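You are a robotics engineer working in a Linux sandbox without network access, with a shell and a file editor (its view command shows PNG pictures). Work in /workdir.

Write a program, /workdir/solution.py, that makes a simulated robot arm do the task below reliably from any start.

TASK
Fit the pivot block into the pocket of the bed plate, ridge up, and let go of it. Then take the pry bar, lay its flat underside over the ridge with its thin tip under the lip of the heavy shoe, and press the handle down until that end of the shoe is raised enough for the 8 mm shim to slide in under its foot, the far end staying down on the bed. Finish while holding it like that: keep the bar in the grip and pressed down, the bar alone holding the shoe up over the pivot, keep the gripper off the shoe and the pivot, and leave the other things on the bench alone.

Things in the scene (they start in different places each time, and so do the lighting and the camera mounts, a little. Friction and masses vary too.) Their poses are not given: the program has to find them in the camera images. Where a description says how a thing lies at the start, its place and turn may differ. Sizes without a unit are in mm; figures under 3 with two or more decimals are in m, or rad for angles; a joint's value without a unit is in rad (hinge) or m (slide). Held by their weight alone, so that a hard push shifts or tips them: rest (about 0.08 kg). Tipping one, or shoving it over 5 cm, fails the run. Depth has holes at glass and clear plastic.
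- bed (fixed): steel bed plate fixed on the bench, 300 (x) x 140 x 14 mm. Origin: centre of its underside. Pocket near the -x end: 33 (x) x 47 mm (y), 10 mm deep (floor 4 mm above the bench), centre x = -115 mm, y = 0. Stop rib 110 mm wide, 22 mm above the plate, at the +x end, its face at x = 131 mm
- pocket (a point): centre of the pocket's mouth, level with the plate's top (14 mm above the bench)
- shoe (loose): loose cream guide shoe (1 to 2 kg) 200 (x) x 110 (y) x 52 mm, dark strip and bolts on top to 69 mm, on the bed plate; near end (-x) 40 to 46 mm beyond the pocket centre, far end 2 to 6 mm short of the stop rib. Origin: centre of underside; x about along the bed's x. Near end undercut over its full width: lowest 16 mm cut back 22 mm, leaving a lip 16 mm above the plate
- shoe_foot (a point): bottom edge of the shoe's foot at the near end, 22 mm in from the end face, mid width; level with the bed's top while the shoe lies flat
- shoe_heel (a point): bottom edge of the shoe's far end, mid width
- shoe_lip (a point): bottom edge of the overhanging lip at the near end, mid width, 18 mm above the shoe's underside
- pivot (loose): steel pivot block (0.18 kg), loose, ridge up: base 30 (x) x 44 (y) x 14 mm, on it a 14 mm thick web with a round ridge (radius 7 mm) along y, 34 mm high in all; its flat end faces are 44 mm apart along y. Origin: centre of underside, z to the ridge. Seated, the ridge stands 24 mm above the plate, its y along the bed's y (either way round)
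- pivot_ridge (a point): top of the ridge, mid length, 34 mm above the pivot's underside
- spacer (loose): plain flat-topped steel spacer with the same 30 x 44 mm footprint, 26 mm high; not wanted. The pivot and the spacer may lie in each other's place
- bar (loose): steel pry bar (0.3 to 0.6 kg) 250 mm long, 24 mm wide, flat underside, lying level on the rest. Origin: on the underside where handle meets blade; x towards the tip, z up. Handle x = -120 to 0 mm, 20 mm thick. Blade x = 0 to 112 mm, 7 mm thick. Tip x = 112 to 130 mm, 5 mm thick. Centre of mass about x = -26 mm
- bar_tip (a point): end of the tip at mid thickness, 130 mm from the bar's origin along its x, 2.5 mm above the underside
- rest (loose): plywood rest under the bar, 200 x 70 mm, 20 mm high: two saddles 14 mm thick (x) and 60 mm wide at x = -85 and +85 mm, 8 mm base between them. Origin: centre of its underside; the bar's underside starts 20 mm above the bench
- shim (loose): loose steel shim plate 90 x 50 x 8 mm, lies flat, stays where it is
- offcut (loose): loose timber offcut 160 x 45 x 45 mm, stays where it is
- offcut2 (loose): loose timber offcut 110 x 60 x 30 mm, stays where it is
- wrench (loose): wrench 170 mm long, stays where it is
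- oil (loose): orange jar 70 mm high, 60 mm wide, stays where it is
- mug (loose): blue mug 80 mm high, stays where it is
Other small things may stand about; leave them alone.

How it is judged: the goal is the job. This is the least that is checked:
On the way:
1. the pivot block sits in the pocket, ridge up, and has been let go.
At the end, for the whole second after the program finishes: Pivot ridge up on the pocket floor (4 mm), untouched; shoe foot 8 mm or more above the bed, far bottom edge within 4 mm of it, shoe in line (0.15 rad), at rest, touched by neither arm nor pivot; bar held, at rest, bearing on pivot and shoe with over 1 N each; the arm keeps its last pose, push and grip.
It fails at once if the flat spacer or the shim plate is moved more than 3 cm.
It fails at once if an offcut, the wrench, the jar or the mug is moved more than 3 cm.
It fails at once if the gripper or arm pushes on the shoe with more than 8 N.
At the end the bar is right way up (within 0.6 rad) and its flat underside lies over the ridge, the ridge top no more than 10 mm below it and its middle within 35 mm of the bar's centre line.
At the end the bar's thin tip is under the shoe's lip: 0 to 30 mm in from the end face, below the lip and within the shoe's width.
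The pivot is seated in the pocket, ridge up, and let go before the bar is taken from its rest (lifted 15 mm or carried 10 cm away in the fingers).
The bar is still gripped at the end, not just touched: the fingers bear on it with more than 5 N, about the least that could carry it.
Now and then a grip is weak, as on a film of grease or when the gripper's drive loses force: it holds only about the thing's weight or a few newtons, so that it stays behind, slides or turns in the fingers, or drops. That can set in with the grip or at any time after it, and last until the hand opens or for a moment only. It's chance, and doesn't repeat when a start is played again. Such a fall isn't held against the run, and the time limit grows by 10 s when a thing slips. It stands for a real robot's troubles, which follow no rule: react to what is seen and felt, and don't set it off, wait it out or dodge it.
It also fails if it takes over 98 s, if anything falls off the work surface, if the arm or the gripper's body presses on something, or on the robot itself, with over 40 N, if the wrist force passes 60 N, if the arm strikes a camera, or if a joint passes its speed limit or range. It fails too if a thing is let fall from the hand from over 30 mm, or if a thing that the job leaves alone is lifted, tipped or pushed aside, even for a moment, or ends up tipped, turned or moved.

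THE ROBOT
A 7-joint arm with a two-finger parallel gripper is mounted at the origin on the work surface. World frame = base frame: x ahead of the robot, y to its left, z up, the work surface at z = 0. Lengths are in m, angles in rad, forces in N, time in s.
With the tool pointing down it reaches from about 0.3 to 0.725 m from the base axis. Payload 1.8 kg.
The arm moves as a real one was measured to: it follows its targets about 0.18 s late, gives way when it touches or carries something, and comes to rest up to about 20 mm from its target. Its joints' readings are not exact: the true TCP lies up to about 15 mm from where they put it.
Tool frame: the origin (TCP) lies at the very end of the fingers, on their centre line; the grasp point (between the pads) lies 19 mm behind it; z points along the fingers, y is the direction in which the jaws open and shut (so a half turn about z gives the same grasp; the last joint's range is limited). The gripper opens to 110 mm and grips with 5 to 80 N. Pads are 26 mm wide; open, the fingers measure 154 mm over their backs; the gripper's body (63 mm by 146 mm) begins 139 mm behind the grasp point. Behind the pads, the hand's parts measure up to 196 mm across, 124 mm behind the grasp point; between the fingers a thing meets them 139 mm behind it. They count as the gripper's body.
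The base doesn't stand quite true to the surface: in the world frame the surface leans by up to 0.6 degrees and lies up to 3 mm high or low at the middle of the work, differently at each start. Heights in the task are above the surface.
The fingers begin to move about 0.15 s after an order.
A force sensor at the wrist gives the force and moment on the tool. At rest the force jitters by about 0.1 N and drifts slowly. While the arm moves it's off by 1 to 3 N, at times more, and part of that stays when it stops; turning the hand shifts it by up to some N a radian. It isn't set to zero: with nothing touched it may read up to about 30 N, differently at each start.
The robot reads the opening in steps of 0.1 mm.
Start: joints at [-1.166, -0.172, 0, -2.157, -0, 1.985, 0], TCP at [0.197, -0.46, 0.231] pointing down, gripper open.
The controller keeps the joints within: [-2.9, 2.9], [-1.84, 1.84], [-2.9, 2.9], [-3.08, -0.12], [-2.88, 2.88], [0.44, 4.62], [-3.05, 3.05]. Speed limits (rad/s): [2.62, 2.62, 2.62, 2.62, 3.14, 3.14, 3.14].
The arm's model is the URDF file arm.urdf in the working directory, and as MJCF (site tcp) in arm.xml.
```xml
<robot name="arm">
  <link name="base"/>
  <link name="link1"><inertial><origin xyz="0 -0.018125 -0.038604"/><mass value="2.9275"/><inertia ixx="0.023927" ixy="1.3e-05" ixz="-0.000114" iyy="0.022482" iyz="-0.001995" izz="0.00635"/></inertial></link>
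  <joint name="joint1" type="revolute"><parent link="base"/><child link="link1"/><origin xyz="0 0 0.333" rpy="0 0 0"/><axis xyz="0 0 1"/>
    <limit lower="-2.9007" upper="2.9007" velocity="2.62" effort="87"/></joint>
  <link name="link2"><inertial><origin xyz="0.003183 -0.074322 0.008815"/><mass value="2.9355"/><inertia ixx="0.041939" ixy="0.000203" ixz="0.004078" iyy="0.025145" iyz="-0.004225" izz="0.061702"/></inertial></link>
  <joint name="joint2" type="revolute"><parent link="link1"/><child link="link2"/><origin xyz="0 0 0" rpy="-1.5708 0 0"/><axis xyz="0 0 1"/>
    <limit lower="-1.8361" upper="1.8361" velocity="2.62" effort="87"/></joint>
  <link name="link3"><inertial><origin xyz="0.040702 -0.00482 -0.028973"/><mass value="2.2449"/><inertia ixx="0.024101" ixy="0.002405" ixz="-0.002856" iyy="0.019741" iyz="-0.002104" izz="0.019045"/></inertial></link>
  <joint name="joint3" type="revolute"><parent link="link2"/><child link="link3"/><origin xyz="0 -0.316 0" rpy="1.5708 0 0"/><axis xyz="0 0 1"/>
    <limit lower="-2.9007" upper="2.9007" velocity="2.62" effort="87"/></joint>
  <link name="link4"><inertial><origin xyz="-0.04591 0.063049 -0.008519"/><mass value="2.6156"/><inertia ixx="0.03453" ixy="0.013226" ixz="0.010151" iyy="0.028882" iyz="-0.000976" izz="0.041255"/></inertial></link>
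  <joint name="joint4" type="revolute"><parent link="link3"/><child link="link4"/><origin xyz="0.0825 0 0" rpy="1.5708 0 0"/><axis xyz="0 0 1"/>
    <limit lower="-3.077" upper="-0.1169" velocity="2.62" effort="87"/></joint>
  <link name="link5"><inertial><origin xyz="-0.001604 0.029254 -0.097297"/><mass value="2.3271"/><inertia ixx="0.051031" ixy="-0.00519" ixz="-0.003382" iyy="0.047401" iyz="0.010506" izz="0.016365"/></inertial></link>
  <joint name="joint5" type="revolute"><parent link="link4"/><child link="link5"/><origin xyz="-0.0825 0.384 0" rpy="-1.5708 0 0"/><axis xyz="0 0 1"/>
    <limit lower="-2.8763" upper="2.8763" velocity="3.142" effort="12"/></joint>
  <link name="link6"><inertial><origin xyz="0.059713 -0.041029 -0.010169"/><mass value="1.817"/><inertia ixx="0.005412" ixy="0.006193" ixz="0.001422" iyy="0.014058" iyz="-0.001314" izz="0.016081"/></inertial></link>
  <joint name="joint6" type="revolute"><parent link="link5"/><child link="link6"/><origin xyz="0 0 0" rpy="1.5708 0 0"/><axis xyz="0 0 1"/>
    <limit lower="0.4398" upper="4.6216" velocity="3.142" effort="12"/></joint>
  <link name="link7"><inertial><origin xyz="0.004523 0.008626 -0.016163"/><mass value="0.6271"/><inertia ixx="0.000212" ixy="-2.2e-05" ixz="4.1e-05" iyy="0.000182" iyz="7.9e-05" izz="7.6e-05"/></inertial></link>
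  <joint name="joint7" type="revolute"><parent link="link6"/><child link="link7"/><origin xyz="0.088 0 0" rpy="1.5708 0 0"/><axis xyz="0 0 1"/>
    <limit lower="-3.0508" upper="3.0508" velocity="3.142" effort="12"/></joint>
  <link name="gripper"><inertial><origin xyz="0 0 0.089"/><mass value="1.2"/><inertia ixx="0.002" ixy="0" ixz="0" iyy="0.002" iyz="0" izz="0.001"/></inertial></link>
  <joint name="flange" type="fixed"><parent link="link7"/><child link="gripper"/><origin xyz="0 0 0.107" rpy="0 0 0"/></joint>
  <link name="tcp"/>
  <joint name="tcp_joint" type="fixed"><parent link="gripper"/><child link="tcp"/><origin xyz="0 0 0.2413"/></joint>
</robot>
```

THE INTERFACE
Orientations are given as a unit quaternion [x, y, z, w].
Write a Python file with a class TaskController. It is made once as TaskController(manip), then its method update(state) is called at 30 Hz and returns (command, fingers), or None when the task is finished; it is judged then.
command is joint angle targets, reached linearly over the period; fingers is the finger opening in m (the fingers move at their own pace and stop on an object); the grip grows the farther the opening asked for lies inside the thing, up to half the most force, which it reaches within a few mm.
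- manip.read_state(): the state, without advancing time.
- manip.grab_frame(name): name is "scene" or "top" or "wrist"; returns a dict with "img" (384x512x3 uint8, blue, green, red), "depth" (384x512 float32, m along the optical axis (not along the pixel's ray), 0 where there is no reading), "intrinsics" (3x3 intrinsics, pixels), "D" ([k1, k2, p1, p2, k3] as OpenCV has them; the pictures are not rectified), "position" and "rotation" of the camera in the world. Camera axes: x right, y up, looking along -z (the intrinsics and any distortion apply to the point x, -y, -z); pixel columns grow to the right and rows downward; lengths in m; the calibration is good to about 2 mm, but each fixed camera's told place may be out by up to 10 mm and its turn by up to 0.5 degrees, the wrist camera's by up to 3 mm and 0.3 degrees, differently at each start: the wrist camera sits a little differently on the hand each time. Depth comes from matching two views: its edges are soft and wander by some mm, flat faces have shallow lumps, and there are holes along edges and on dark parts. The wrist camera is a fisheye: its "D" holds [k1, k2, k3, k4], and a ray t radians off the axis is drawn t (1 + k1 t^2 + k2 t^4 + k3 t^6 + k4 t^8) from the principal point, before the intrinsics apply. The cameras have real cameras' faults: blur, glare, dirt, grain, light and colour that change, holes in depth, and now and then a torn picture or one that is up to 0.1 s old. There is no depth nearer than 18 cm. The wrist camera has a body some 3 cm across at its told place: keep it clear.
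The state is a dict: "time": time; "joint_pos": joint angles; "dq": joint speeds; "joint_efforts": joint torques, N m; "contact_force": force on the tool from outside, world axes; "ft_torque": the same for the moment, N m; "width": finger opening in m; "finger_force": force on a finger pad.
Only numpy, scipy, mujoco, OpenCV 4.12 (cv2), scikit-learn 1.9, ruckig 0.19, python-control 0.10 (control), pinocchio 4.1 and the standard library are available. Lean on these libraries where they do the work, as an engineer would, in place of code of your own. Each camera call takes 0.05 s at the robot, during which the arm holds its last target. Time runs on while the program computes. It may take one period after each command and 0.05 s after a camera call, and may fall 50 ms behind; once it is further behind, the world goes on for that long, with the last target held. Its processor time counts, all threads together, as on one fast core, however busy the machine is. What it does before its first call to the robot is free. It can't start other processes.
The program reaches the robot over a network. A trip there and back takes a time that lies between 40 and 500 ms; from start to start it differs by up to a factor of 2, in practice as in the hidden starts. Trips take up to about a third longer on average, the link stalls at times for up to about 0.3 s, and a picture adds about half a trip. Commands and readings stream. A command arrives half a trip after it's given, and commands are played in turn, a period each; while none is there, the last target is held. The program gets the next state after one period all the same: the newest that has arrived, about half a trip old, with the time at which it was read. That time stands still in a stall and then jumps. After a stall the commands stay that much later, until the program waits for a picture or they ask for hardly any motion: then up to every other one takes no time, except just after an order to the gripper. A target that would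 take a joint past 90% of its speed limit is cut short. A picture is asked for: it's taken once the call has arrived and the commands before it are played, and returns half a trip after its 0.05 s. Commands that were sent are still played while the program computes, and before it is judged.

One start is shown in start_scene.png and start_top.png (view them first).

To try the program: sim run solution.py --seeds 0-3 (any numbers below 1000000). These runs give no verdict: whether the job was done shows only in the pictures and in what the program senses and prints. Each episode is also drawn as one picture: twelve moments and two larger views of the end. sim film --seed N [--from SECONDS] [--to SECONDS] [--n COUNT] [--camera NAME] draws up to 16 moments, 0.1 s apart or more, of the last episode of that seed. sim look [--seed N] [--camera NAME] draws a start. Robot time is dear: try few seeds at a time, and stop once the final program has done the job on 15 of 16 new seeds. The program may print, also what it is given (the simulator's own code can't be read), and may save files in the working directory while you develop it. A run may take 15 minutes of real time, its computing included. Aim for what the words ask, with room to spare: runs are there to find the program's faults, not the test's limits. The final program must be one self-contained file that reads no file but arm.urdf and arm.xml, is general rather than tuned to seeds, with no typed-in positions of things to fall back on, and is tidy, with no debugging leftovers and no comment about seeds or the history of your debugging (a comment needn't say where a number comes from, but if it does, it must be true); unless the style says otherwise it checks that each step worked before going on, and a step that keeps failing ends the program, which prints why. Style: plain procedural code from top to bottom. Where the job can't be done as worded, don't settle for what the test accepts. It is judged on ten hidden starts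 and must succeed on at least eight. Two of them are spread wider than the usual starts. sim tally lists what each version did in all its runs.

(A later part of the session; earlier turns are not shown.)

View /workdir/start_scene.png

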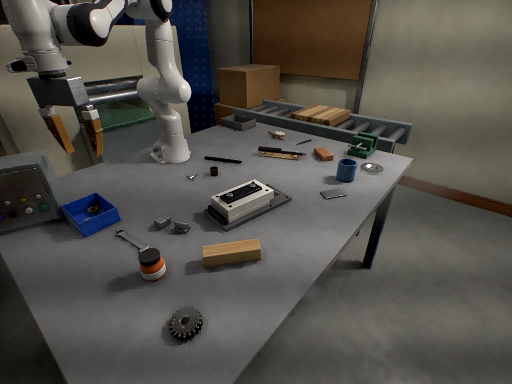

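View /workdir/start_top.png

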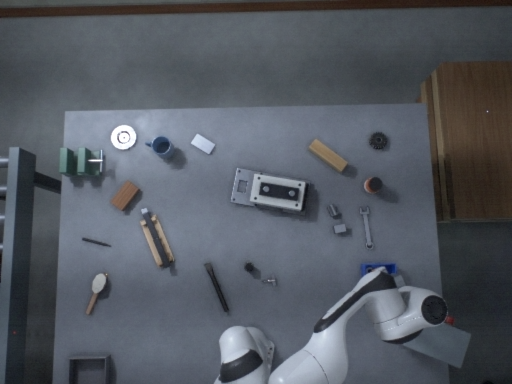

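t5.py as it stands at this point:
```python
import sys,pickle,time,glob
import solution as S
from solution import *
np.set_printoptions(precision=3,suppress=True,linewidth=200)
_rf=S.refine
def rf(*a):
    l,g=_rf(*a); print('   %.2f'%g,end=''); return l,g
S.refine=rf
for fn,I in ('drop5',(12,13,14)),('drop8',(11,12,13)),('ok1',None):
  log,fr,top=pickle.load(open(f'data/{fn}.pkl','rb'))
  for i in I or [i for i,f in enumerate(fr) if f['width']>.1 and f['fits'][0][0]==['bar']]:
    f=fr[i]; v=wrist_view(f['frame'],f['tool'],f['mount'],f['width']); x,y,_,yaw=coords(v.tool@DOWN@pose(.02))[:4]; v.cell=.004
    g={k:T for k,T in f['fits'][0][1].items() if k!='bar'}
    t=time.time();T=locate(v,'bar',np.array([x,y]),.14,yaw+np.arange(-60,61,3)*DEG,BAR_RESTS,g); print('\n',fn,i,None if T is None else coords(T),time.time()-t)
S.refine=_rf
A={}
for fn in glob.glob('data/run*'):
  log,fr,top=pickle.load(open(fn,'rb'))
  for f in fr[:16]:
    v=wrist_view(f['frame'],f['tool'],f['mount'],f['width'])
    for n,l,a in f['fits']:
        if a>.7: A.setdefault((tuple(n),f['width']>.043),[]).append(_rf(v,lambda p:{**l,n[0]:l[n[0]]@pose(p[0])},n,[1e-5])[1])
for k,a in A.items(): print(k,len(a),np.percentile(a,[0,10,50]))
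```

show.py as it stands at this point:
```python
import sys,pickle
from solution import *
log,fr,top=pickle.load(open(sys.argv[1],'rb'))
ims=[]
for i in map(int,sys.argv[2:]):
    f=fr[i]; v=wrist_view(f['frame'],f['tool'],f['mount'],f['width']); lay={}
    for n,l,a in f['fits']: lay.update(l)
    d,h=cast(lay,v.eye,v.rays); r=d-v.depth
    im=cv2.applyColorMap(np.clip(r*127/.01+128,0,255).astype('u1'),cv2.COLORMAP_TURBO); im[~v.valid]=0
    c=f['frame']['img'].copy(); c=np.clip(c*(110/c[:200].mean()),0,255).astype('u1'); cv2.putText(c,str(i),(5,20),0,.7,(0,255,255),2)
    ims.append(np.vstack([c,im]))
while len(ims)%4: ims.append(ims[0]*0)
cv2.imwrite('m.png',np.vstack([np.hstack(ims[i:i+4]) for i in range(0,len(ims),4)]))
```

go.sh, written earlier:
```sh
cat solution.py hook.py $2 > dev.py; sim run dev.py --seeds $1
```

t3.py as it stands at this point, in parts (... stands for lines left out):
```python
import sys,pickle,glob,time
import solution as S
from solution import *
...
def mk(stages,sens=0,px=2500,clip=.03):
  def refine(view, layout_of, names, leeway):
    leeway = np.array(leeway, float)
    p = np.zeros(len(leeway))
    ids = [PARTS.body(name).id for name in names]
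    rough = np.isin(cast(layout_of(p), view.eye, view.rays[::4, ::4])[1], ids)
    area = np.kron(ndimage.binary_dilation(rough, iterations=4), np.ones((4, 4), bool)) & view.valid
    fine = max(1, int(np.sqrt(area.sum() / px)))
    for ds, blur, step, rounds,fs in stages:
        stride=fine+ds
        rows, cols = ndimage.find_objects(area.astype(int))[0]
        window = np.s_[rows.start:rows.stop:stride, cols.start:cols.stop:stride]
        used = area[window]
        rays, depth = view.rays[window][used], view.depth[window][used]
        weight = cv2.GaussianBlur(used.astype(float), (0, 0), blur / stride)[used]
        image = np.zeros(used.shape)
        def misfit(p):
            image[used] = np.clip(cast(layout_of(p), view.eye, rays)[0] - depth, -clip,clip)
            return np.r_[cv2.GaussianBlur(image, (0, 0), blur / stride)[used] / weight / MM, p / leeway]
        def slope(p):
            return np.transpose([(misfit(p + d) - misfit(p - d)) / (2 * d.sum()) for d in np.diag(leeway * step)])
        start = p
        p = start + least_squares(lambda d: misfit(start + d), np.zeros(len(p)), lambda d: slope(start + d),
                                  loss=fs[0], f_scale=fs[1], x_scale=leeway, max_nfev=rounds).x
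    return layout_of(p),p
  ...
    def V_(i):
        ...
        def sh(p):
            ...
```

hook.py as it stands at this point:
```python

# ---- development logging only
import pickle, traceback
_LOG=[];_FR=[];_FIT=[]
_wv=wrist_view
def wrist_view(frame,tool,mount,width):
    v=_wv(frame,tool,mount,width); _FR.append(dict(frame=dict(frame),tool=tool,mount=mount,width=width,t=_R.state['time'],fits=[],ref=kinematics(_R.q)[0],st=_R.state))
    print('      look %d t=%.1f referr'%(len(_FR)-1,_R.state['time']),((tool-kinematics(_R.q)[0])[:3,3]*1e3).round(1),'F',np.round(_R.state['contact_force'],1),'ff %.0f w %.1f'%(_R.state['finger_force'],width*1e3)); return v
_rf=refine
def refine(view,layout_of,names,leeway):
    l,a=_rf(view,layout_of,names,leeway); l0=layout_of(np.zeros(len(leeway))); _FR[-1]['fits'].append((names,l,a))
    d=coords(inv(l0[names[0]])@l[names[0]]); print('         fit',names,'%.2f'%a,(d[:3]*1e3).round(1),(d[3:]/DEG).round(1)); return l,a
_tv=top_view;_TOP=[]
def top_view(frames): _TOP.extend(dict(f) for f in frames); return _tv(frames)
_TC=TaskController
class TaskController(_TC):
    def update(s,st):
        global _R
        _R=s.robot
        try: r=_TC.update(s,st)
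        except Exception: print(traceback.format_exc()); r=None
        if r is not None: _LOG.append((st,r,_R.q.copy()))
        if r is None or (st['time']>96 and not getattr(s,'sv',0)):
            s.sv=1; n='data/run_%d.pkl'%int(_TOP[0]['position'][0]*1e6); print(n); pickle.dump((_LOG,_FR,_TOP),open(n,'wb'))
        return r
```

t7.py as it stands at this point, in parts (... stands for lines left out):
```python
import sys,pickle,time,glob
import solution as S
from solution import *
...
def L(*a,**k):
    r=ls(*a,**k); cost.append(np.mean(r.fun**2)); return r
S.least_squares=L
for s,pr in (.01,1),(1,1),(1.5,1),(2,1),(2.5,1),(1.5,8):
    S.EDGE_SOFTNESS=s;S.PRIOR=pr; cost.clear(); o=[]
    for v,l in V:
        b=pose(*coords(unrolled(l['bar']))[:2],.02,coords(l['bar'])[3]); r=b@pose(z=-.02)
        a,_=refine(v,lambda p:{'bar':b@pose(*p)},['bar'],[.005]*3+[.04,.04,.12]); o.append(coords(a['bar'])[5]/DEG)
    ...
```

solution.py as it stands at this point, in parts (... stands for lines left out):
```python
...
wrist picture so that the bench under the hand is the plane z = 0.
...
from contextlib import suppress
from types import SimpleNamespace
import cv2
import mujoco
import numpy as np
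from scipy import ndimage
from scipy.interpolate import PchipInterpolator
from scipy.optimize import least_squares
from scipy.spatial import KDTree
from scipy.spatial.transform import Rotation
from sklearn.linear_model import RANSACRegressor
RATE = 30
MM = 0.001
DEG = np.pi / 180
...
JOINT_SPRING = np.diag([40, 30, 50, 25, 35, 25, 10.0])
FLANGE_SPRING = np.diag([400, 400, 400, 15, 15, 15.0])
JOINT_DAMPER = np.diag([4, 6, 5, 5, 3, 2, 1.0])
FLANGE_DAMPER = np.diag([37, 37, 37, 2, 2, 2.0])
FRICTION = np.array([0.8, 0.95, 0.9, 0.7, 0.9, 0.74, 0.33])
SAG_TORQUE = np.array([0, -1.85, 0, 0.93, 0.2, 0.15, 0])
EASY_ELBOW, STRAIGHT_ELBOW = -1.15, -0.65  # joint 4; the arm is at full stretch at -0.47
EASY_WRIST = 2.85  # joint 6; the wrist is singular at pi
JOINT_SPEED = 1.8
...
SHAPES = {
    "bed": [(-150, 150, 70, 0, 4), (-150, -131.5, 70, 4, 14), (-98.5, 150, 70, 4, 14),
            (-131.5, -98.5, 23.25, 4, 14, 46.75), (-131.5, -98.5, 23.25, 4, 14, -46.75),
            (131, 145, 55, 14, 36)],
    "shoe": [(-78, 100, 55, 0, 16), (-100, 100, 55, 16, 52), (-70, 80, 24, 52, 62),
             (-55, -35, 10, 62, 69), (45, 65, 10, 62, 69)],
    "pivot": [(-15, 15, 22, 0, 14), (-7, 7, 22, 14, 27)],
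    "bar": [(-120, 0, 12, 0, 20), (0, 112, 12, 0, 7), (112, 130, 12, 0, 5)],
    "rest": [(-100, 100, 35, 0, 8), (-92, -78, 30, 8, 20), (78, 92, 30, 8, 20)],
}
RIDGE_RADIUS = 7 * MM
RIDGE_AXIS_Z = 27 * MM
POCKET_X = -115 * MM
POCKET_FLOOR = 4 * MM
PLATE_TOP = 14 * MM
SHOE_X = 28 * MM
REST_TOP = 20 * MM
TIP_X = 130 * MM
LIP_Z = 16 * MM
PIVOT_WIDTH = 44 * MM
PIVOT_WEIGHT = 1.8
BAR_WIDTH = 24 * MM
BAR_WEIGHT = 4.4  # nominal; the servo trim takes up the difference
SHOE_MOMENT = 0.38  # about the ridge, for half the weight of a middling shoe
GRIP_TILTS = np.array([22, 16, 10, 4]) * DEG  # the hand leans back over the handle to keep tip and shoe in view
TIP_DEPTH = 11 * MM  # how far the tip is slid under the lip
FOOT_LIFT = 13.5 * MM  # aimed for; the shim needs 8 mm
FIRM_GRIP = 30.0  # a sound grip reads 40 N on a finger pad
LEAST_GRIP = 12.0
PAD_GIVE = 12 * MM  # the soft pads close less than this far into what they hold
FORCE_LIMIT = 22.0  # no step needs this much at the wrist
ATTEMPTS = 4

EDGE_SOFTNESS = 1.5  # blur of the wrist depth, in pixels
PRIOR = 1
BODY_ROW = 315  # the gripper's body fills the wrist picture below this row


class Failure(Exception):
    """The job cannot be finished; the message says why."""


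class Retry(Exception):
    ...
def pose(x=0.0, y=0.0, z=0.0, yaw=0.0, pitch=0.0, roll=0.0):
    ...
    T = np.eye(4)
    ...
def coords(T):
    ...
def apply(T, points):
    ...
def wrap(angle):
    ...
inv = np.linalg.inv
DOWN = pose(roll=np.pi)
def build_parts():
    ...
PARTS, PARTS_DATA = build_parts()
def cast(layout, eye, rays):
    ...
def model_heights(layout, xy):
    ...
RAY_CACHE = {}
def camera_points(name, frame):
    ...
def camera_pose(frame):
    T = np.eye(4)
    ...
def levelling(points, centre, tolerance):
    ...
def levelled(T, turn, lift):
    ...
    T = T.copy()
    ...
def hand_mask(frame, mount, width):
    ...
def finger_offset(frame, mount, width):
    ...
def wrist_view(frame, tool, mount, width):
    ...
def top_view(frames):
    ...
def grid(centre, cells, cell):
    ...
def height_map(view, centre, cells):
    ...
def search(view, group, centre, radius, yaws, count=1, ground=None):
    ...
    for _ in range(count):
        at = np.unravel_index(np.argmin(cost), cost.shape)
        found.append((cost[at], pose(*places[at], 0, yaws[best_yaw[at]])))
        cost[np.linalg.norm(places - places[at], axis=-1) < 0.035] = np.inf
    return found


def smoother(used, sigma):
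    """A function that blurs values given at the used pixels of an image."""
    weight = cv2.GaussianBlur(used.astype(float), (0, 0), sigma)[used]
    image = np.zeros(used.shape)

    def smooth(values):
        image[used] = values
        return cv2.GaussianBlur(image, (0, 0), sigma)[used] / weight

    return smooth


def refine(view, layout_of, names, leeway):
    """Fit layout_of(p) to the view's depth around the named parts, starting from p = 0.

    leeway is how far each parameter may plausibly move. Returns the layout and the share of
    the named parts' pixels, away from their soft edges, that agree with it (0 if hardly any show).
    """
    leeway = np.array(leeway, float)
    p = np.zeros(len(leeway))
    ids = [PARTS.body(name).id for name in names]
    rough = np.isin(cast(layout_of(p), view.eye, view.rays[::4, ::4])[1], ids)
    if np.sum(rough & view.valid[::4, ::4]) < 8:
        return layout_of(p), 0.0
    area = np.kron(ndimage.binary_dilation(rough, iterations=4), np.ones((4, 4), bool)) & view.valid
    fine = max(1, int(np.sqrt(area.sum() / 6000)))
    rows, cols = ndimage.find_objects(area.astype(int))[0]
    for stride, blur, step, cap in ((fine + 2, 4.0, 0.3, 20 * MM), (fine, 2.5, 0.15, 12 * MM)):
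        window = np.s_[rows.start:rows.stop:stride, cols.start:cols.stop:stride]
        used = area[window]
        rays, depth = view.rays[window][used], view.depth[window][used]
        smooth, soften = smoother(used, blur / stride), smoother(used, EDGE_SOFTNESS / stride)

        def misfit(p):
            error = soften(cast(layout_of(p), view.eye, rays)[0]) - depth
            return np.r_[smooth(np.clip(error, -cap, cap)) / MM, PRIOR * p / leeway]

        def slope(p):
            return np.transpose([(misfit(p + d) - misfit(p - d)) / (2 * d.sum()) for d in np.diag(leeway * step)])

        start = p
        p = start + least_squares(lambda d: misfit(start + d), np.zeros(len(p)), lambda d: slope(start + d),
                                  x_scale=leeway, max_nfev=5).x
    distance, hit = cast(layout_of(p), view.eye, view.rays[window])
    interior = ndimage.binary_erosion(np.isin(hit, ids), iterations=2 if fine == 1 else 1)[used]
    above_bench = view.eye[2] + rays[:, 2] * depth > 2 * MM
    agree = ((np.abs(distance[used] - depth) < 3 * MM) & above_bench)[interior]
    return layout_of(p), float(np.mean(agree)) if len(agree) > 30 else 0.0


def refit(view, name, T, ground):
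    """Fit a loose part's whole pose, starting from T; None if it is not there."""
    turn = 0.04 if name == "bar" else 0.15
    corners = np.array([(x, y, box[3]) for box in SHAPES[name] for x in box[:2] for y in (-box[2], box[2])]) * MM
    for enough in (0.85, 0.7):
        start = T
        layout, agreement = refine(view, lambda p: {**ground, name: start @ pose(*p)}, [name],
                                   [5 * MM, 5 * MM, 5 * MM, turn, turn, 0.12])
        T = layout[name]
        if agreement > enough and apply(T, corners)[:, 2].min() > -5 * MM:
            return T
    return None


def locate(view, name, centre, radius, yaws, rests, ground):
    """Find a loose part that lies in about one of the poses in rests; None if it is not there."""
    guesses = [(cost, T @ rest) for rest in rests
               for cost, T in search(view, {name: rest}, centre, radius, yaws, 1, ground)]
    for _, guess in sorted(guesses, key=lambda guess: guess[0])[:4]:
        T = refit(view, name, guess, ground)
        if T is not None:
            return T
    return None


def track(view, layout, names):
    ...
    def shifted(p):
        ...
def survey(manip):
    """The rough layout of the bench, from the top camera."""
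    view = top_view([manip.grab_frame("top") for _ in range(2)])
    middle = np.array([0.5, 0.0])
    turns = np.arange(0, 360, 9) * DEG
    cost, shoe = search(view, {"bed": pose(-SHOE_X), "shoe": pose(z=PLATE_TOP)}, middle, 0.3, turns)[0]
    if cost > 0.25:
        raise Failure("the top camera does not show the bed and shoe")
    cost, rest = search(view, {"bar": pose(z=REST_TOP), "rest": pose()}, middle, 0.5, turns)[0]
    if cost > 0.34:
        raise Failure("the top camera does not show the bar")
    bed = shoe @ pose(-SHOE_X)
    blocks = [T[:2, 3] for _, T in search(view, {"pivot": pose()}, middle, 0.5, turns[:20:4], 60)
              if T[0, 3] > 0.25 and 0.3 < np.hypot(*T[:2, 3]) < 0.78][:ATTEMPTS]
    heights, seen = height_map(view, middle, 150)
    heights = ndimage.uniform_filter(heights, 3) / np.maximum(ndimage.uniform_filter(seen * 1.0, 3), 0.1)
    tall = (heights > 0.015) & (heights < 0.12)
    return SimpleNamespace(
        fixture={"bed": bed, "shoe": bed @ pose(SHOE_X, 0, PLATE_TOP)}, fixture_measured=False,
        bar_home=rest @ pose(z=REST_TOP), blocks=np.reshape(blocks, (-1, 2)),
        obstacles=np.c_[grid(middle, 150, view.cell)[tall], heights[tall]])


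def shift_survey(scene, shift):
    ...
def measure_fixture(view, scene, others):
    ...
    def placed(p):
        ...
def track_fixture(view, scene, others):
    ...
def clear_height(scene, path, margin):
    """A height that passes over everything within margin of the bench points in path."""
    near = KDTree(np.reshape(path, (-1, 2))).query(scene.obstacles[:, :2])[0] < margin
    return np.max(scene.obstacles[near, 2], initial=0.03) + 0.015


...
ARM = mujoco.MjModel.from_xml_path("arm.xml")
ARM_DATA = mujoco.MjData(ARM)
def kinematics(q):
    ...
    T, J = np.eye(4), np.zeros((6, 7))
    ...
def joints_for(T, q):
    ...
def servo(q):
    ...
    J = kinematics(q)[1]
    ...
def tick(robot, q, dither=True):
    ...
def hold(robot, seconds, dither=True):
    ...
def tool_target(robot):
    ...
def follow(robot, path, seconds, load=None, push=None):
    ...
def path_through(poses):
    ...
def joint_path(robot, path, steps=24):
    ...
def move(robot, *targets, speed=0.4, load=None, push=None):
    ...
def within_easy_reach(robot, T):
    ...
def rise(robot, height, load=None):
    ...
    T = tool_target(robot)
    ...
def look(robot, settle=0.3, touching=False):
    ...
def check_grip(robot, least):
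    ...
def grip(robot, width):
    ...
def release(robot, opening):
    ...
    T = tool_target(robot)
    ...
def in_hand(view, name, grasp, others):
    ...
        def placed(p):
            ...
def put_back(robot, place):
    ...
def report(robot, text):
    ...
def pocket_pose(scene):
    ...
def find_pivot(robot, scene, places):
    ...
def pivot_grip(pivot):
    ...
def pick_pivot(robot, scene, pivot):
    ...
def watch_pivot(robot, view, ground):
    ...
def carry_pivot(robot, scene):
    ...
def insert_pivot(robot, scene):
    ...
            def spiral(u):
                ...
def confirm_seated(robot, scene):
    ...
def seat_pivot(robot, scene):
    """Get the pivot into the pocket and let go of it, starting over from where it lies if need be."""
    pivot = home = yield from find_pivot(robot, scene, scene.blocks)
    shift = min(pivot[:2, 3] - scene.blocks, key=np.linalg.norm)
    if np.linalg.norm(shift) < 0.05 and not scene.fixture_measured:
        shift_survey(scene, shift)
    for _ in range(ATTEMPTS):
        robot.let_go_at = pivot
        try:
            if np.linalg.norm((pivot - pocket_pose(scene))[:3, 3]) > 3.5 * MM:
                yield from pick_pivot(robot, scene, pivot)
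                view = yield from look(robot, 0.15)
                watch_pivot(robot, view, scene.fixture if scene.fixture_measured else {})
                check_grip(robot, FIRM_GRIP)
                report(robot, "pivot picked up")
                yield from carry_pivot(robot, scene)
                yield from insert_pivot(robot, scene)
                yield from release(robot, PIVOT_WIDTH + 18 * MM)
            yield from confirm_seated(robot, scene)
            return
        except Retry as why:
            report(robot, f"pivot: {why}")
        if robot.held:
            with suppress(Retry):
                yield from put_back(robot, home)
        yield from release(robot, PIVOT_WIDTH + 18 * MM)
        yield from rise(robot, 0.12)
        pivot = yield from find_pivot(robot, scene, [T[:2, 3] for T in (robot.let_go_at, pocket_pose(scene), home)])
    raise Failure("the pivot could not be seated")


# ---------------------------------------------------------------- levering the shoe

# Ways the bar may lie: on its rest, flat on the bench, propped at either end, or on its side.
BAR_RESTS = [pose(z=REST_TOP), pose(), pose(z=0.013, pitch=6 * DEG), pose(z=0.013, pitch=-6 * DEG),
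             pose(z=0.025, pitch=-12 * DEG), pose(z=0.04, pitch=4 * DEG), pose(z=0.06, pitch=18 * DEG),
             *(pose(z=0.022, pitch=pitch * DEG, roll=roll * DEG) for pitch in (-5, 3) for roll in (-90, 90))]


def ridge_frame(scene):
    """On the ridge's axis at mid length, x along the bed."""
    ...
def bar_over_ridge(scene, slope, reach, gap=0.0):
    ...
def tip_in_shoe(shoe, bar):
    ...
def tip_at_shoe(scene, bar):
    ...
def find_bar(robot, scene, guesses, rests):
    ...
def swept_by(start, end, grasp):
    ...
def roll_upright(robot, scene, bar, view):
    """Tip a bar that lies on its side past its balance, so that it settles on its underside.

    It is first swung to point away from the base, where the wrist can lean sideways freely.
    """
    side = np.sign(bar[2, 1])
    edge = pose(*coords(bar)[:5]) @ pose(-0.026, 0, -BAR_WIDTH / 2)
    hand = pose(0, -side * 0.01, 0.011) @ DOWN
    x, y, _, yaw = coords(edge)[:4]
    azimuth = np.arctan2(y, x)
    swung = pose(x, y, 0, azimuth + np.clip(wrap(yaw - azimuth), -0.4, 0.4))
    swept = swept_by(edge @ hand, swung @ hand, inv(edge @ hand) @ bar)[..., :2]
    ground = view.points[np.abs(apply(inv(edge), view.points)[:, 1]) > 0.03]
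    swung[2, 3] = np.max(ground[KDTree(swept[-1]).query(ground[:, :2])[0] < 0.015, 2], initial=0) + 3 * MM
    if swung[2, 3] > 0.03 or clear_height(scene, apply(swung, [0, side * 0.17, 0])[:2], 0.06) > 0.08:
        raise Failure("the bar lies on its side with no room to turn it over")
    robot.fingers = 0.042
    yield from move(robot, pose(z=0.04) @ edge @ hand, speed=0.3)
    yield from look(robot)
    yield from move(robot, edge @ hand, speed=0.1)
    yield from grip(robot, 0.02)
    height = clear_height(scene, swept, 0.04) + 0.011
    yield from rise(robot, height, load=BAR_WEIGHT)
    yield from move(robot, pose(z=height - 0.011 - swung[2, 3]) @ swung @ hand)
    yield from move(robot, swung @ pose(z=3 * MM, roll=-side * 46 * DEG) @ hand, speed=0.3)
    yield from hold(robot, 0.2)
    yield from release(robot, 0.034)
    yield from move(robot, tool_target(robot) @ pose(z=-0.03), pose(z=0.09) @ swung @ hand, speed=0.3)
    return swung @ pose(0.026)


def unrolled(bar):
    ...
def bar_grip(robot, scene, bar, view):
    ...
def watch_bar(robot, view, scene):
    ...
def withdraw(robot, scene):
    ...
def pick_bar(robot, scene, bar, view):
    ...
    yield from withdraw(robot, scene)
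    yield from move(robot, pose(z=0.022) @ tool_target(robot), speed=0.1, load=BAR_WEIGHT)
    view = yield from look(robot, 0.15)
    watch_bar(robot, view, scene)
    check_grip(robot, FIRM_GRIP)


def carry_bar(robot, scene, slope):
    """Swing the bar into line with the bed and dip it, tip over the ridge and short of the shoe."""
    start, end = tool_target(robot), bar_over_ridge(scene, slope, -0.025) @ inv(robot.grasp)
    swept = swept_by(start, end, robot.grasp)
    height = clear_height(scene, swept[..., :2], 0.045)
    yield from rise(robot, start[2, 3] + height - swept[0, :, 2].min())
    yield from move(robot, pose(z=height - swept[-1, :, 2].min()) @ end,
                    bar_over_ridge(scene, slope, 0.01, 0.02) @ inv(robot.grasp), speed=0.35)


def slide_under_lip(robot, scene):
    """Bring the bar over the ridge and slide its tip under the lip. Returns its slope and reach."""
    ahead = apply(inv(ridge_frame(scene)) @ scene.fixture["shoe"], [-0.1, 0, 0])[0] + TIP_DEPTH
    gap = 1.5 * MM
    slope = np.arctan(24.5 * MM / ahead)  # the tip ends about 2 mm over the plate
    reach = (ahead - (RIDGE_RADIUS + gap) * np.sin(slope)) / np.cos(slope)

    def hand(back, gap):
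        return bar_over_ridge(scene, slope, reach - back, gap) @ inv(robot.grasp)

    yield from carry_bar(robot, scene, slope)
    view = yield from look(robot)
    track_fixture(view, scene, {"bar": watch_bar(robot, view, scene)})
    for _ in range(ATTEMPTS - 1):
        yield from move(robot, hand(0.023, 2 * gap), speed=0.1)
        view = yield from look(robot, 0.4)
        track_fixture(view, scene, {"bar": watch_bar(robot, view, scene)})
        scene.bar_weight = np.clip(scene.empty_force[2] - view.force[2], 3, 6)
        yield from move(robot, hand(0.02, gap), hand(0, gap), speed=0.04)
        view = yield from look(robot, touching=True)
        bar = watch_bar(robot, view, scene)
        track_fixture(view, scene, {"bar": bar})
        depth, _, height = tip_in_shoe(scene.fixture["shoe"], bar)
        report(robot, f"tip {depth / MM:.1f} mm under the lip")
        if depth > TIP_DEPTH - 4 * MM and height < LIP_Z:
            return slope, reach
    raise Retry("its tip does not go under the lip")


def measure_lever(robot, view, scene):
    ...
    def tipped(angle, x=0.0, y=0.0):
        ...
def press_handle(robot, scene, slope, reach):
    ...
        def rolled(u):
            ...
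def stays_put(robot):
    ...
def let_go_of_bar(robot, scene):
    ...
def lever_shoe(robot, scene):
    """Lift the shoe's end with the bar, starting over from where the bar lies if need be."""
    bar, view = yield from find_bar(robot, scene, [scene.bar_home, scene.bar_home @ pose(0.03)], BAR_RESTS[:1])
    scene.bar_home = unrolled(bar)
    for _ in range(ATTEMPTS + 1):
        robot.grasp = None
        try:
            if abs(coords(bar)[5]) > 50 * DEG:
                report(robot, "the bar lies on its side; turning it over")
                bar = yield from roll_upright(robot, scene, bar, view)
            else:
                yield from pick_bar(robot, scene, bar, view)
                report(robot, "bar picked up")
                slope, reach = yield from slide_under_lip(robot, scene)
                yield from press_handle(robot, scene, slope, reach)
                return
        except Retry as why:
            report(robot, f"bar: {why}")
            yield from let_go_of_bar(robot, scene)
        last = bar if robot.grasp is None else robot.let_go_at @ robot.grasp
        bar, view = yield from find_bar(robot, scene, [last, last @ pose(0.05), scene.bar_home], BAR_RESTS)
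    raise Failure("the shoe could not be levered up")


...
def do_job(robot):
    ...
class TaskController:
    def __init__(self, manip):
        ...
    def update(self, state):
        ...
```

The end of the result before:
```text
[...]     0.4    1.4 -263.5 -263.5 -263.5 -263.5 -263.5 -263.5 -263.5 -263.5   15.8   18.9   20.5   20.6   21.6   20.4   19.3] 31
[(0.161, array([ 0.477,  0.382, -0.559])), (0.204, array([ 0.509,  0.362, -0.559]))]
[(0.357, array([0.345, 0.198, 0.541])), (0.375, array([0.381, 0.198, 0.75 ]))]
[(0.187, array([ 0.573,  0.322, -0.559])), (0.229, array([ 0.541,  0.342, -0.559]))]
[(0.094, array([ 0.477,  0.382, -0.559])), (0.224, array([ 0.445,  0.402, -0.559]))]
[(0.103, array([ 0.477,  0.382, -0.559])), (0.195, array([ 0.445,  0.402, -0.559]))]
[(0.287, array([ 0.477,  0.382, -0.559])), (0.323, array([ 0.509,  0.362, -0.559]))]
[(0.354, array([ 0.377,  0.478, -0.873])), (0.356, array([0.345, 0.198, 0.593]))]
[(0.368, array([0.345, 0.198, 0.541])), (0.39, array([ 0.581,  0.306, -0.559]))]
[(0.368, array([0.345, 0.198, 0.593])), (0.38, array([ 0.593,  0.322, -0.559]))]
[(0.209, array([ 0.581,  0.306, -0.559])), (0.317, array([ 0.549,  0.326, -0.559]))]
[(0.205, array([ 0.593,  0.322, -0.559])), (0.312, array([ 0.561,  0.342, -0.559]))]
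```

```bash
cd /workdir; python - <<'E'
exec(open('ed.py').read())
rep("def refine(view, layout_of, names, leeway):","def refine(view, layout_of, names, leeway, clutter=0.0):")
between("    leeway is how far each","    \"\"\"\n    leeway = np","""    leeway is how far each parameter may plausibly move. Unknown things on the bench count only
    as far as they are taller than clutter. Returns the layout and the share of the named parts'
    pixels, away from their soft edges, that agree with it (0 if hardly any show).
""")
between('        smooth, soften = smoother','        def slope(p)','''        weight = cv2.GaussianBlur(used.astype(float), (0, 0), blur / stride)[used]
        image = np.zeros(used.shape)

        def misfit(p):
            distance, hit = cast(layout_of(p), view.eye, rays)
            error = distance - depth
            image[used] = np.clip(error - np.clip(error, 0, clutter) * (hit == 0), -cap, cap)
            return np.r_[cv2.GaussianBlur(image, (0, 0), blur / stride)[used] / weight / MM, p / leeway]

''')
between("def smoother","def refine(view","")
rep("\nEDGE_SOFTNESS = 1.5  # blur of the wrist depth, in pixels\nPRIOR = 1\n","\n")
rep('''    turn = 0.04 if name == "bar" else 0.15
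''','''    turn, clutter = (0.04, 9 * MM) if name == "bar" else (0.15, 0.0)  # the rest's base is 8 mm thick
''')
rep("turn, turn, 0.12])","turn, turn, 0.12], clutter)")
save()
E
sed -i 's/def refine(view,layout_of,names,leeway):/def refine(view,layout_of,names,leeway,*k):/; s/_rf(view,layout_of,names,leeway)/_rf(view,layout_of,names,leeway,*k)/' hook.py
sed -i 's/^for s,pr in .*/for s,pr in (0,1),(.009,1),(.012,1):/; s/\[.04,.04,.12\])/[.04,.04,.12],s)/; /^v,l=V\[1\]/,$d' t7.py; export OMP_NUM_THREADS=1; python t7.py; sed -i '/^A={}/,$d' t5.py; python t5.py
```

```text
0 1 26.74 [-17.7   2.6  -0.7  -9.  -13.4 -11.    1.   -7.    0.   -7.9 -15.3 -10.   -6.5  -4.6  -7.2  -8.1]
0.009 1 5.63 [ 1.6  0.9 -0.1 -0.6 -0.1 -3.   1.5  0.5  0.3  2.  -0.4 -0.7  3.3 -1.9 -3.3  0.9]
0.012 1 3.18 [ 2.5  1.6 -0.3  0.7  0.2 -0.2  1.5  0.8  2.7  1.1  0.  -0.1  2.  -0.9 -1.3  0.4]
   0.24   0.24   0.25   0.25   0.87
 drop5 12 [ 0.505  0.255  0.023 -0.582 -0.095 -1.599] 1.9954726696014404
   0.25   0.25   0.27   0.25   0.87
 drop5 13 [ 0.504  0.256  0.023 -0.583 -0.099 -1.623] 1.9974095821380615
   0.98
 drop5 14 [ 0.505  0.257  0.023 -0.582 -0.106 -1.551] 1.4653353691101074
   0.58   0.57   0.58   0.58   0.58   0.58   0.18   0.17
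 drop8 11 None 2.3810689449310303
   0.58   0.58   0.58   0.58   0.58   0.58   0.15   0.15
 drop8 12 None 2.272022008895874
   0.60   0.60   0.60   0.61   0.60   0.60   0.20   0.20
 drop8 13 None 2.453756332397461
   0.99
 ok1 7 [ 0.485  0.248  0.02   0.192 -0.004 -0.008] 1.4380128383636475
   0.98
 ok1 10 [ 0.475  0.182  0.012 -0.612  0.091 -0.092] 1.4898662567138672
```

```bash
cd /workdir; sed -i 's/(0.04, 9 \* MM) if name/(0.04, 11 * MM) if name/' solution.py; cat > faults.txt <<'E'
FAULTS={342002:[("carry_bar",1.3,-4,.4)], 314474:[("carry_bar",1.1,-6,.4)],290010:[("carry_bar",1.1,-6,.4)]}
E
sh go.sh 5,7,8 fault.py > o.txt; grep -v "fit \[" o.txt | grep -v "look "
```

```text
seed 5: ran (44.06 s, 8.27 s of it while the program computed)
  peaks (forces smoothed over 0.04 s; joint_speed as a share of its limit): {'wrist_N': 5.85, 'joint_speed': 0.56}
  printed:
     10.5 s  pivot picked up
     23.1 s  pivot seated and let go, -0.6 mm from the pocket's floor
     30.7 s  bar picked up
       ** FAULT ('carry_bar', 1.1, -6, 0.4) 31.8833 ['do_job', 'lever_shoe', 'slide_under_lip', 'carry_bar', 'move', 'follow', 'tick']
     32.7 s  bar: it left the fingers
     41.1 s  giving up: the bar is nowhere to be seen
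    data/run_314474.pkl
seed 7: ran (73.94 s, 9.76 s of it while the program computed)
  peaks (forces smoothed over 0.04 s; joint_speed as a share of its limit): {'wrist_N': 6.14, 'joint_speed': 0.58}
  printed:
      7.9 s  pivot picked up
     19.9 s  pivot seated and let go, -0.1 mm from the pocket's floor
     26.6 s  bar picked up
       ** FAULT ('carry_bar', 1.1, -6, 0.4) 27.8583 ['do_job', 'lever_shoe', 'slide_under_lip', 'carry_bar', 'move', 'follow', 'tick']
     28.7 s  bar: it left the fingers
     30.6 s  the bar lies on its side; turning it over
     34.9 s  bar: the grip is only 12 N
     37.2 s  the bar lies on its side; turning it over
     49.4 s  the bar lies on its side; turning it over
     60.5 s  the bar lies on its side; turning it over
     71.2 s  giving up: the shoe could not be levered up
    data/run_290010.pkl
seed 8: ran (63.55 s, 7.17 s of it while the program computed)
  peaks (forces smoothed over 0.04 s; joint_speed as a share of its limit): {'wrist_N': 6.16, 'joint_speed': 0.5}
  printed:
      9.2 s  pivot picked up
     21.7 s  pivot seated and let go, -0.1 mm from the pocket's floor
     28.5 s  bar picked up
       ** FAULT ('carry_bar', 1.3, -4, 0.4) 29.9917 ['do_job', 'lever_shoe', 'slide_under_lip', 'carry_bar', 'move', 'follow', 'tick']
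     30.8 s  bar: it left the fingers
     32.9 s  the bar lies on its side; turning it over
     50.2 s  bar picked up
     57.3 s  tip 10.3 mm under the lip
     60.8 s  foot 14.0 mm up, tip 15.6 mm in, bar -0.4 mm from the ridge, hand pressing 1.1 N, grip 40 N
     62.1 s  done: the bar holds the shoe up
    data/run_342002.pkl
seed 5 drawn, picture: /workdir/pics/film_35_5.png
seed 7 drawn, picture: /workdir/pics/film_35_7.png
seed 8 drawn, picture: /workdir/pics/film_35_8.png
3 run
```

```bash
cd /workdir; sed -n '/^seed 7: ran/,/^seed 8: ran/p' o.txt | sed -n '/FAULT/,$p' | head -30;  python show.py data/run_314474.pkl 12 13 14 14; cp m.png m1.png; N=$(python -c "
import pickle;print(len(pickle.load(open('data/run_290010.pkl','rb'))[1]))"); python show.py data/run_290010.pkl $((N-7)) $((N-5)) $((N-4)) $((N-3)); python -c "
import cv2,numpy as np;cv2.imwrite('m.png',np.vstack([cv2.imread('m1.png'),cv2.imread('m.png')]))"; sim film --seed 7 --from 43.5 --to 48 --n 12 --camera wrist
```

View /workdir/m.png

```text
       ** FAULT ('carry_bar', 1.1, -6, 0.4) 27.8583 ['do_job', 'lever_shoe', 'slide_under_lip', 'carry_bar', 'move', 'follow', 'tick']
     28.7 s  bar: it left the fingers
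          look 11 t=30.6 referr [-1.8  0.1 -0.8] F [ 2.1 -7.2  0.8] ff 0 w 110.0
             fit ['bar'] 0.96 [ 1.6  2.9 -1.3] [-3.2 -0.   3.8]
     30.6 s  the bar lies on its side; turning it over
          look 12 t=33.4 referr [ 0.6 -0.5 -0.2] F [ 2.1 -6.9  0.7] ff 0 w 42.0
     34.9 s  bar: the grip is only 12 N
          look 13 t=37.2 referr [-0.7  0.  -0.4] F [ 2.1 -6.9  0.8] ff 0 w 110.0
             fit ['bar'] 0.98 [-0.3  3.7 -1. ] [-2.7 -0.   1.9]
     37.2 s  the bar lies on its side; turning it over
          look 14 t=40.2 referr [ 1.3 -0.2 -0.2] F [ 2.2 -7.2  0.7] ff 0 w 42.0
          look 15 t=49.4 referr [0.4 0.5 0.9] F [ 2.1 -6.9  0.4] ff 0 w 110.0
             fit ['bar'] 0.92 [ 7.1  0.2 -0.1] [ 2.9 -0.2  0.4]
     49.4 s  the bar lies on its side; turning it over
          look 16 t=52.0 referr [ 0.5  0.7 -0.4] F [ 2.  -7.   0.7] ff 0 w 42.0
          look 17 t=60.5 referr [-0.3  0.4  1.3] F [ 2.  -6.6  0.6] ff 0 w 110.0
             fit ['bar'] 0.98 [4.3 3.5 0.3] [-2.7 -1.3  2.9]
     60.5 s  the bar lies on its side; turning it over
          look 18 t=63.1 referr [ 0.8 -1.  -1. ] F [ 2.  -6.8  0.7] ff 0 w 42.0
          look 19 t=71.2 referr [-0.6  1.2  1.4] F [ 2.  -6.7  1.1] ff 0 w 110.0
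             fit ['bar'] 0.98 [ 1.6  3.4 -1.9] [-2.7 -0.   2.1]
     71.2 s  giving up: the shoe could not be levered up
    data/run_290010.pkl
seed 8: ran (63.55 s, 7.17 s of it while the program computed)
picture: /workdir/pics/part_1_7.png
```

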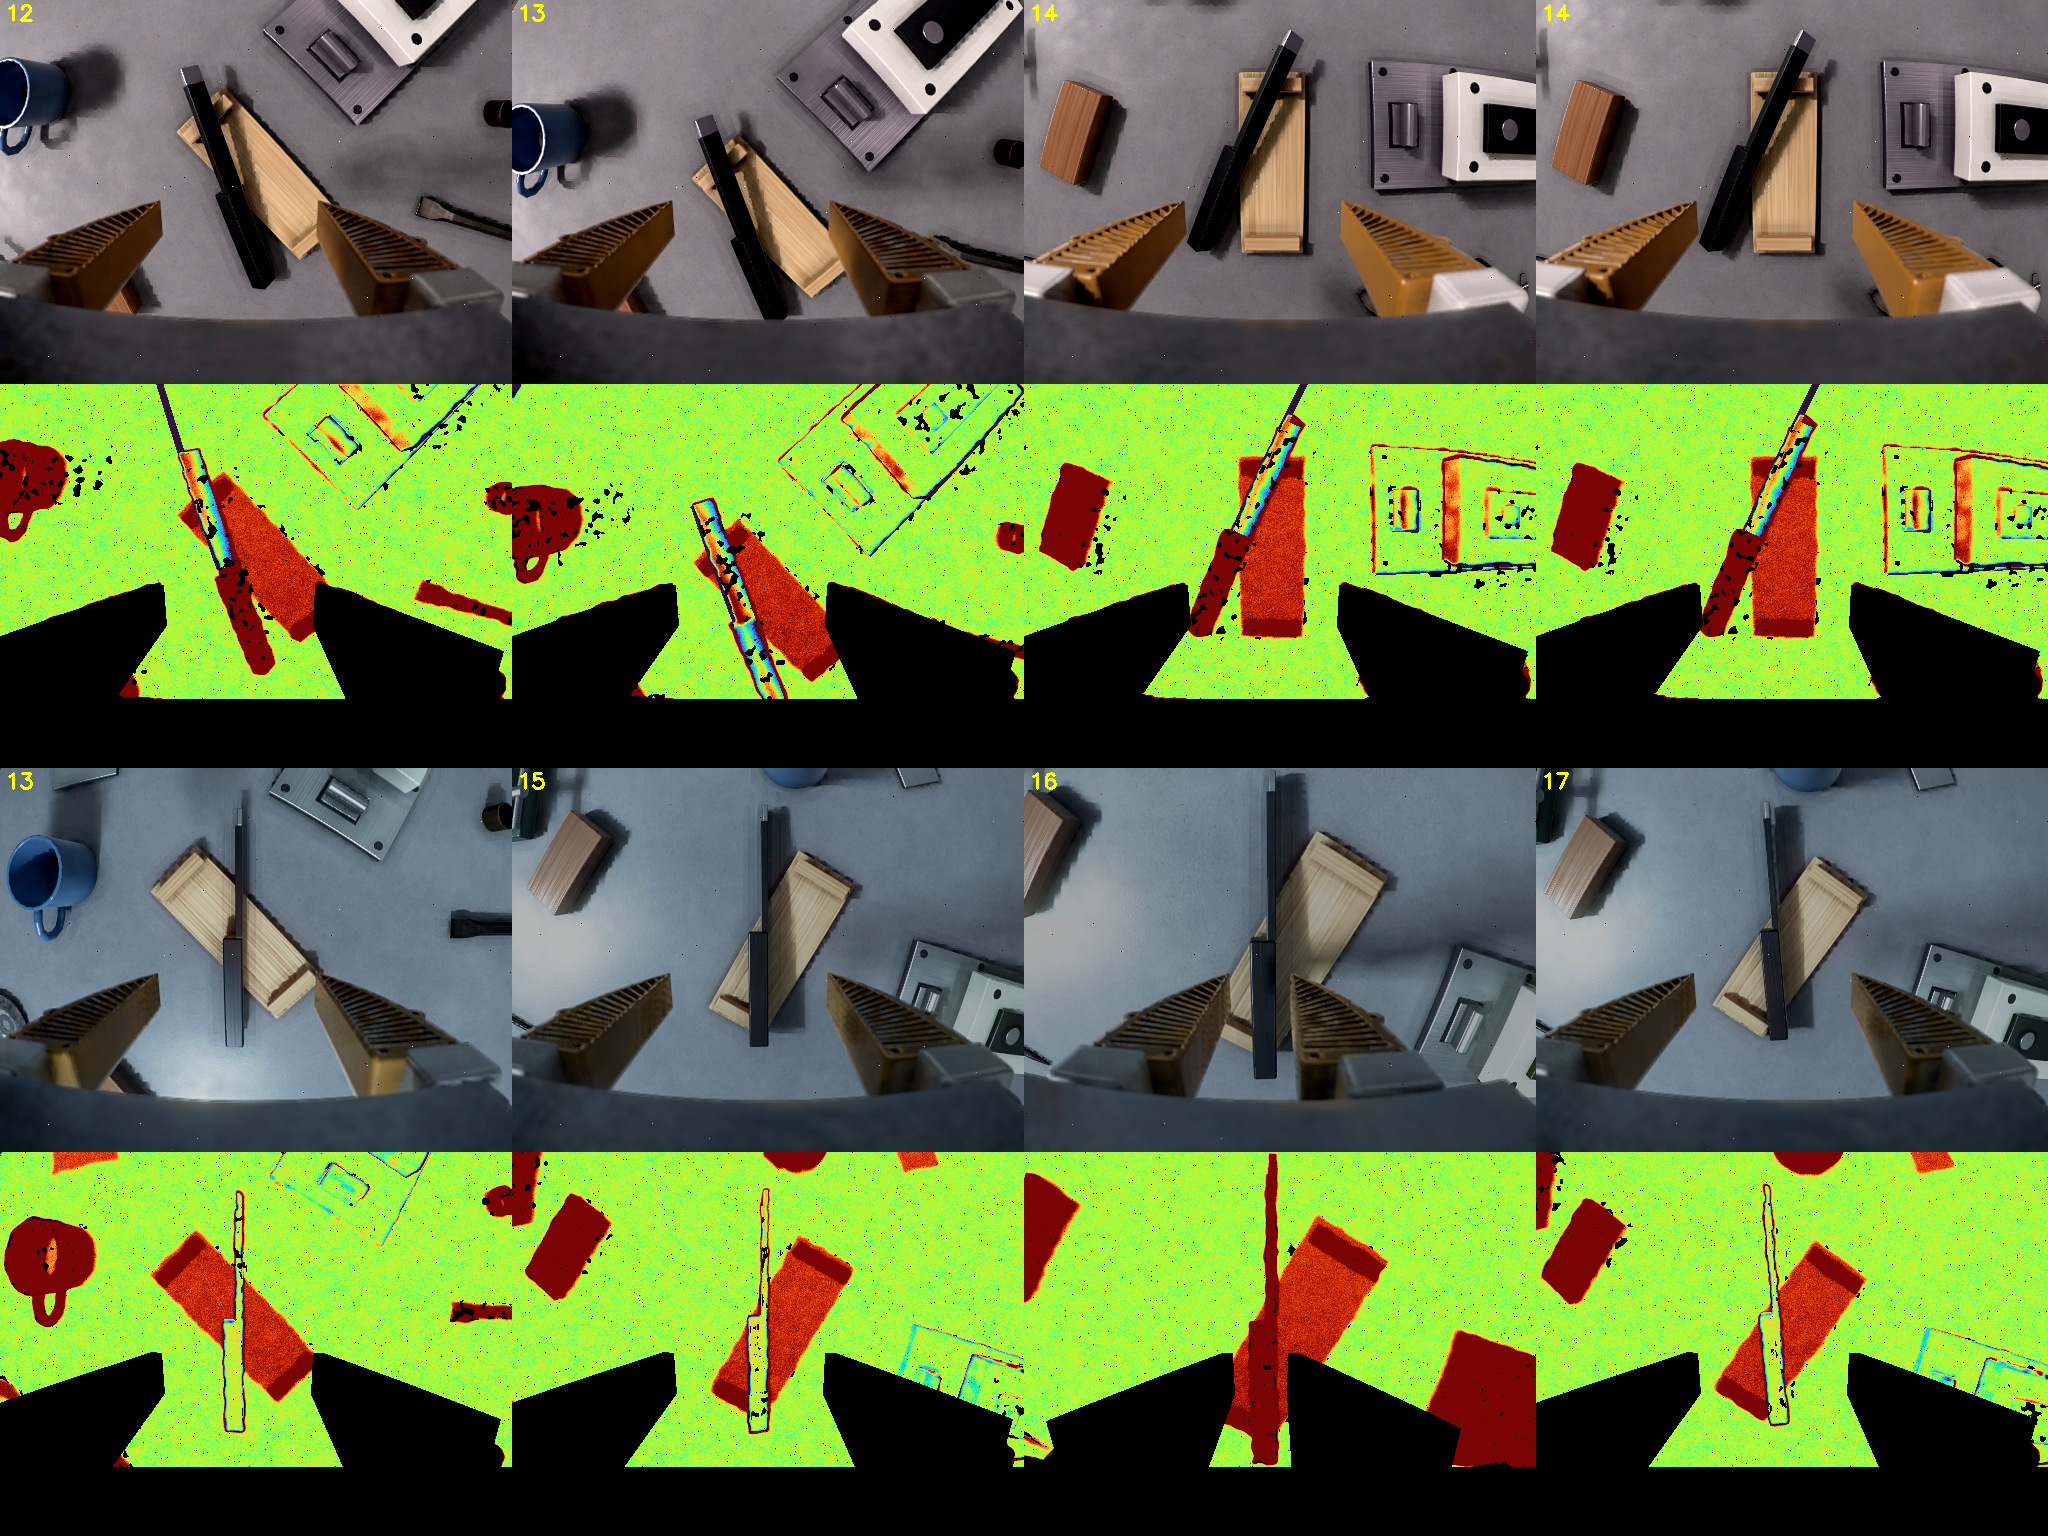

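```bash
cd /workdir; python - <<'E'
exec(open('ed.py').read())
between('def carry_bar','def slide_under_lip','''def carry_bar(robot, scene, slope):
    """Swing the bar into line with the bed, low and as level as reach allows, then dip its tip."""
    start = tool_target(robot)
    for dip in np.linspace(0, slope, 4):
        end = bar_over_ridge(scene, dip, -0.02, 0.015) @ inv(robot.grasp)
        if within_easy_reach(robot, end):
            break
    swept = swept_by(start, end, robot.grasp)
    height = clear_height(scene, swept[..., :2], 0.04)
    yield from rise(robot, start[2, 3] + height - swept[0, :, 2].min())
    yield from move(robot, pose(z=height - swept[-1, :, 2].min()) @ end, speed=0.22)
    yield from move(robot, bar_over_ridge(scene, slope, 0.01, 0.02) @ inv(robot.grasp), speed=0.25)


''')
rep("initial=0.03) + 0.015","initial=0.035) + 0.015")
rep('''    tall = (heights > 0.015) & (heights < 0.12)
''','''    places = grid(middle, 150, view.cell)
    on_rest = np.all(np.abs((places - rest[:2, 3]) @ rest[:2, :2]) < [0.145, 0.035], axis=-1)
    tall = (heights > np.where(on_rest, 0.055, 0.015)) & (heights < 0.12)
''')
rep("np.c_[grid(middle, 150, view.cell)[tall], heights[tall]]","np.c_[places[tall], heights[tall]]")
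rep('''for pitch in (-5, 3) for roll in (-90, 90))]''','''for pitch in (-5, 3) for roll in (-90, -45, 45, 90))]''')
rep("or on its side.\nBAR","or rolled sideways.\nBAR")
rep("key=lambda guess: guess[0])[:4]","key=lambda guess: guess[0])[:6]")
rep("roll=-side * 46 * DEG","roll=-side * 56 * DEG")
rep("[:2], 0.06) > 0.08:","[:2], 0.06) > 0.06 + swung[2, 3]:")
rep("swung @ pose(z=3 * MM, roll","swung @ pose(z=5 * MM, roll")
rep("> 50 * DEG:","> 45 * DEG:")
rep('''    edge = pose(*coords(bar)[:5]) @ pose(-0.026, 0, -BAR_WIDTH / 2)
''','''    bar = bar @ pose(z=0.01, roll=side * np.pi / 2 - coords(bar)[5]) @ pose(z=-0.01)
    edge = pose(*coords(bar)[:5]) @ pose(-0.026, 0, -BAR_WIDTH / 2)
''')
rep("the bar is nowhere to be seen","the bar is not to be seen lying upright or on its side")
save()
E
cat > faults.txt <<'E'
FAULTS={342002:[("carry_bar",1.8,-4,.4)], 314474:[("carry_bar",1.5,-6,.4)],290010:[("carry_bar",1.4,-6,.4)],351687:[("carry_bar",1.6,-6,.4)]}
E
sh go.sh 5,6,7,8 fault.py > o.txt; grep -v "fit \[" o.txt | grep -v "look "
```

```text
seed 5: ran (55.87 s, 6.66 s of it while the program computed)
  peaks (forces smoothed over 0.04 s; joint_speed as a share of its limit): {'wrist_N': 6.3, 'joint_speed': 0.56}
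  printed:
     10.6 s  pivot picked up
     23.4 s  pivot seated and let go, -0.5 mm from the pocket's floor
     30.8 s  bar picked up
       ** FAULT ('carry_bar', 1.5, -6, 0.4) 32.425 ['do_job', 'lever_shoe', 'slide_under_lip', 'carry_bar', 'move', 'follow', 'tick']
     33.3 s  bar: it left the fingers
     42.2 s  bar picked up
     49.7 s  tip 12.4 mm under the lip
     53.3 s  foot 13.7 mm up, tip 14.7 mm in, bar -0.6 mm from the ridge, hand pressing 1.4 N, grip 40 N
     54.4 s  done: the bar holds the shoe up
    data/run_314474.pkl
seed 6: ran (77.49 s, 9.47 s of it while the program computed)
  peaks (forces smoothed over 0.04 s; joint_speed as a share of its limit): {'wrist_N': 7.27, 'joint_speed': 0.5}
  printed:
      7.7 s  pivot picked up
     19.8 s  pivot seated and let go, +0.1 mm from the pocket's floor
     27.1 s  bar picked up
       ** FAULT ('carry_bar', 1.6, -6, 0.4) 28.9083 ['do_job', 'lever_shoe', 'slide_under_lip', 'carry_bar', 'move', 'follow', 'tick']
     29.7 s  bar: it left the fingers
     31.9 s  the bar lies on its side; turning it over
     43.8 s  the bar lies on its side; turning it over
     62.2 s  bar picked up
     71.5 s  tip 12.2 mm under the lip
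     75.0 s  foot 14.5 mm up, tip 18.7 mm in, bar -0.5 mm from the ridge, hand pressing 1.3 N, grip 40 N
     76.1 s  done: the bar holds the shoe up
    data/run_351687.pkl
seed 7: ran (50.4 s, 6.02 s of it while the program computed)
  peaks (forces smoothed over 0.04 s; joint_speed as a share of its limit): {'wrist_N': 6.23, 'joint_speed': 0.59}
  printed:
      7.9 s  pivot picked up
     19.9 s  pivot seated and let go, -0.0 mm from the pocket's floor
     26.6 s  bar picked up
       ** FAULT ('carry_bar', 1.4, -6, 0.4) 28.1333 ['do_job', 'lever_shoe', 'slide_under_lip', 'carry_bar', 'move', 'follow', 'tick']
     29.0 s  bar: it left the fingers
     37.7 s  bar picked up
     44.5 s  tip 10.6 mm under the lip
     48.0 s  foot 14.5 mm up, tip 17.9 mm in, bar -0.2 mm from the ridge, hand pressing 0.9 N, grip 40 N
     49.0 s  done: the bar holds the shoe up
    data/run_290010.pkl
seed 8: ran (63.0 s, 8.47 s of it while the program computed)
  peaks (forces smoothed over 0.04 s; joint_speed as a share of its limit): {'wrist_N': 6.41, 'joint_speed': 0.5}
  printed:
      9.4 s  pivot picked up
     22.1 s  pivot seated and let go, -0.2 mm from the pocket's floor
     28.7 s  bar: it left the fingers
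     36.9 s  bar picked up
       ** FAULT ('carry_bar', 1.8, -4, 0.4) 38.925 ['do_job', 'lever_shoe', 'slide_under_lip', 'carry_bar', 'move', 'follow', 'tick']
     39.7 s  bar: it left the fingers
     48.8 s  bar picked up
     57.0 s  tip 11.7 mm under the lip
     60.6 s  foot 13.6 mm up, tip 15.2 mm in, bar -0.2 mm from the ridge, hand pressing 0.9 N, grip 40 N
     61.5 s  done: the bar holds the shoe up
    data/run_342002.pkl
seed 5 drawn, picture: /workdir/pics/film_39_5.png
seed 6 drawn, picture: /workdir/pics/film_39_6.png
seed 7 drawn, picture: /workdir/pics/film_39_7.png
seed 8 drawn, picture: /workdir/pics/film_39_8.png
4 run
```

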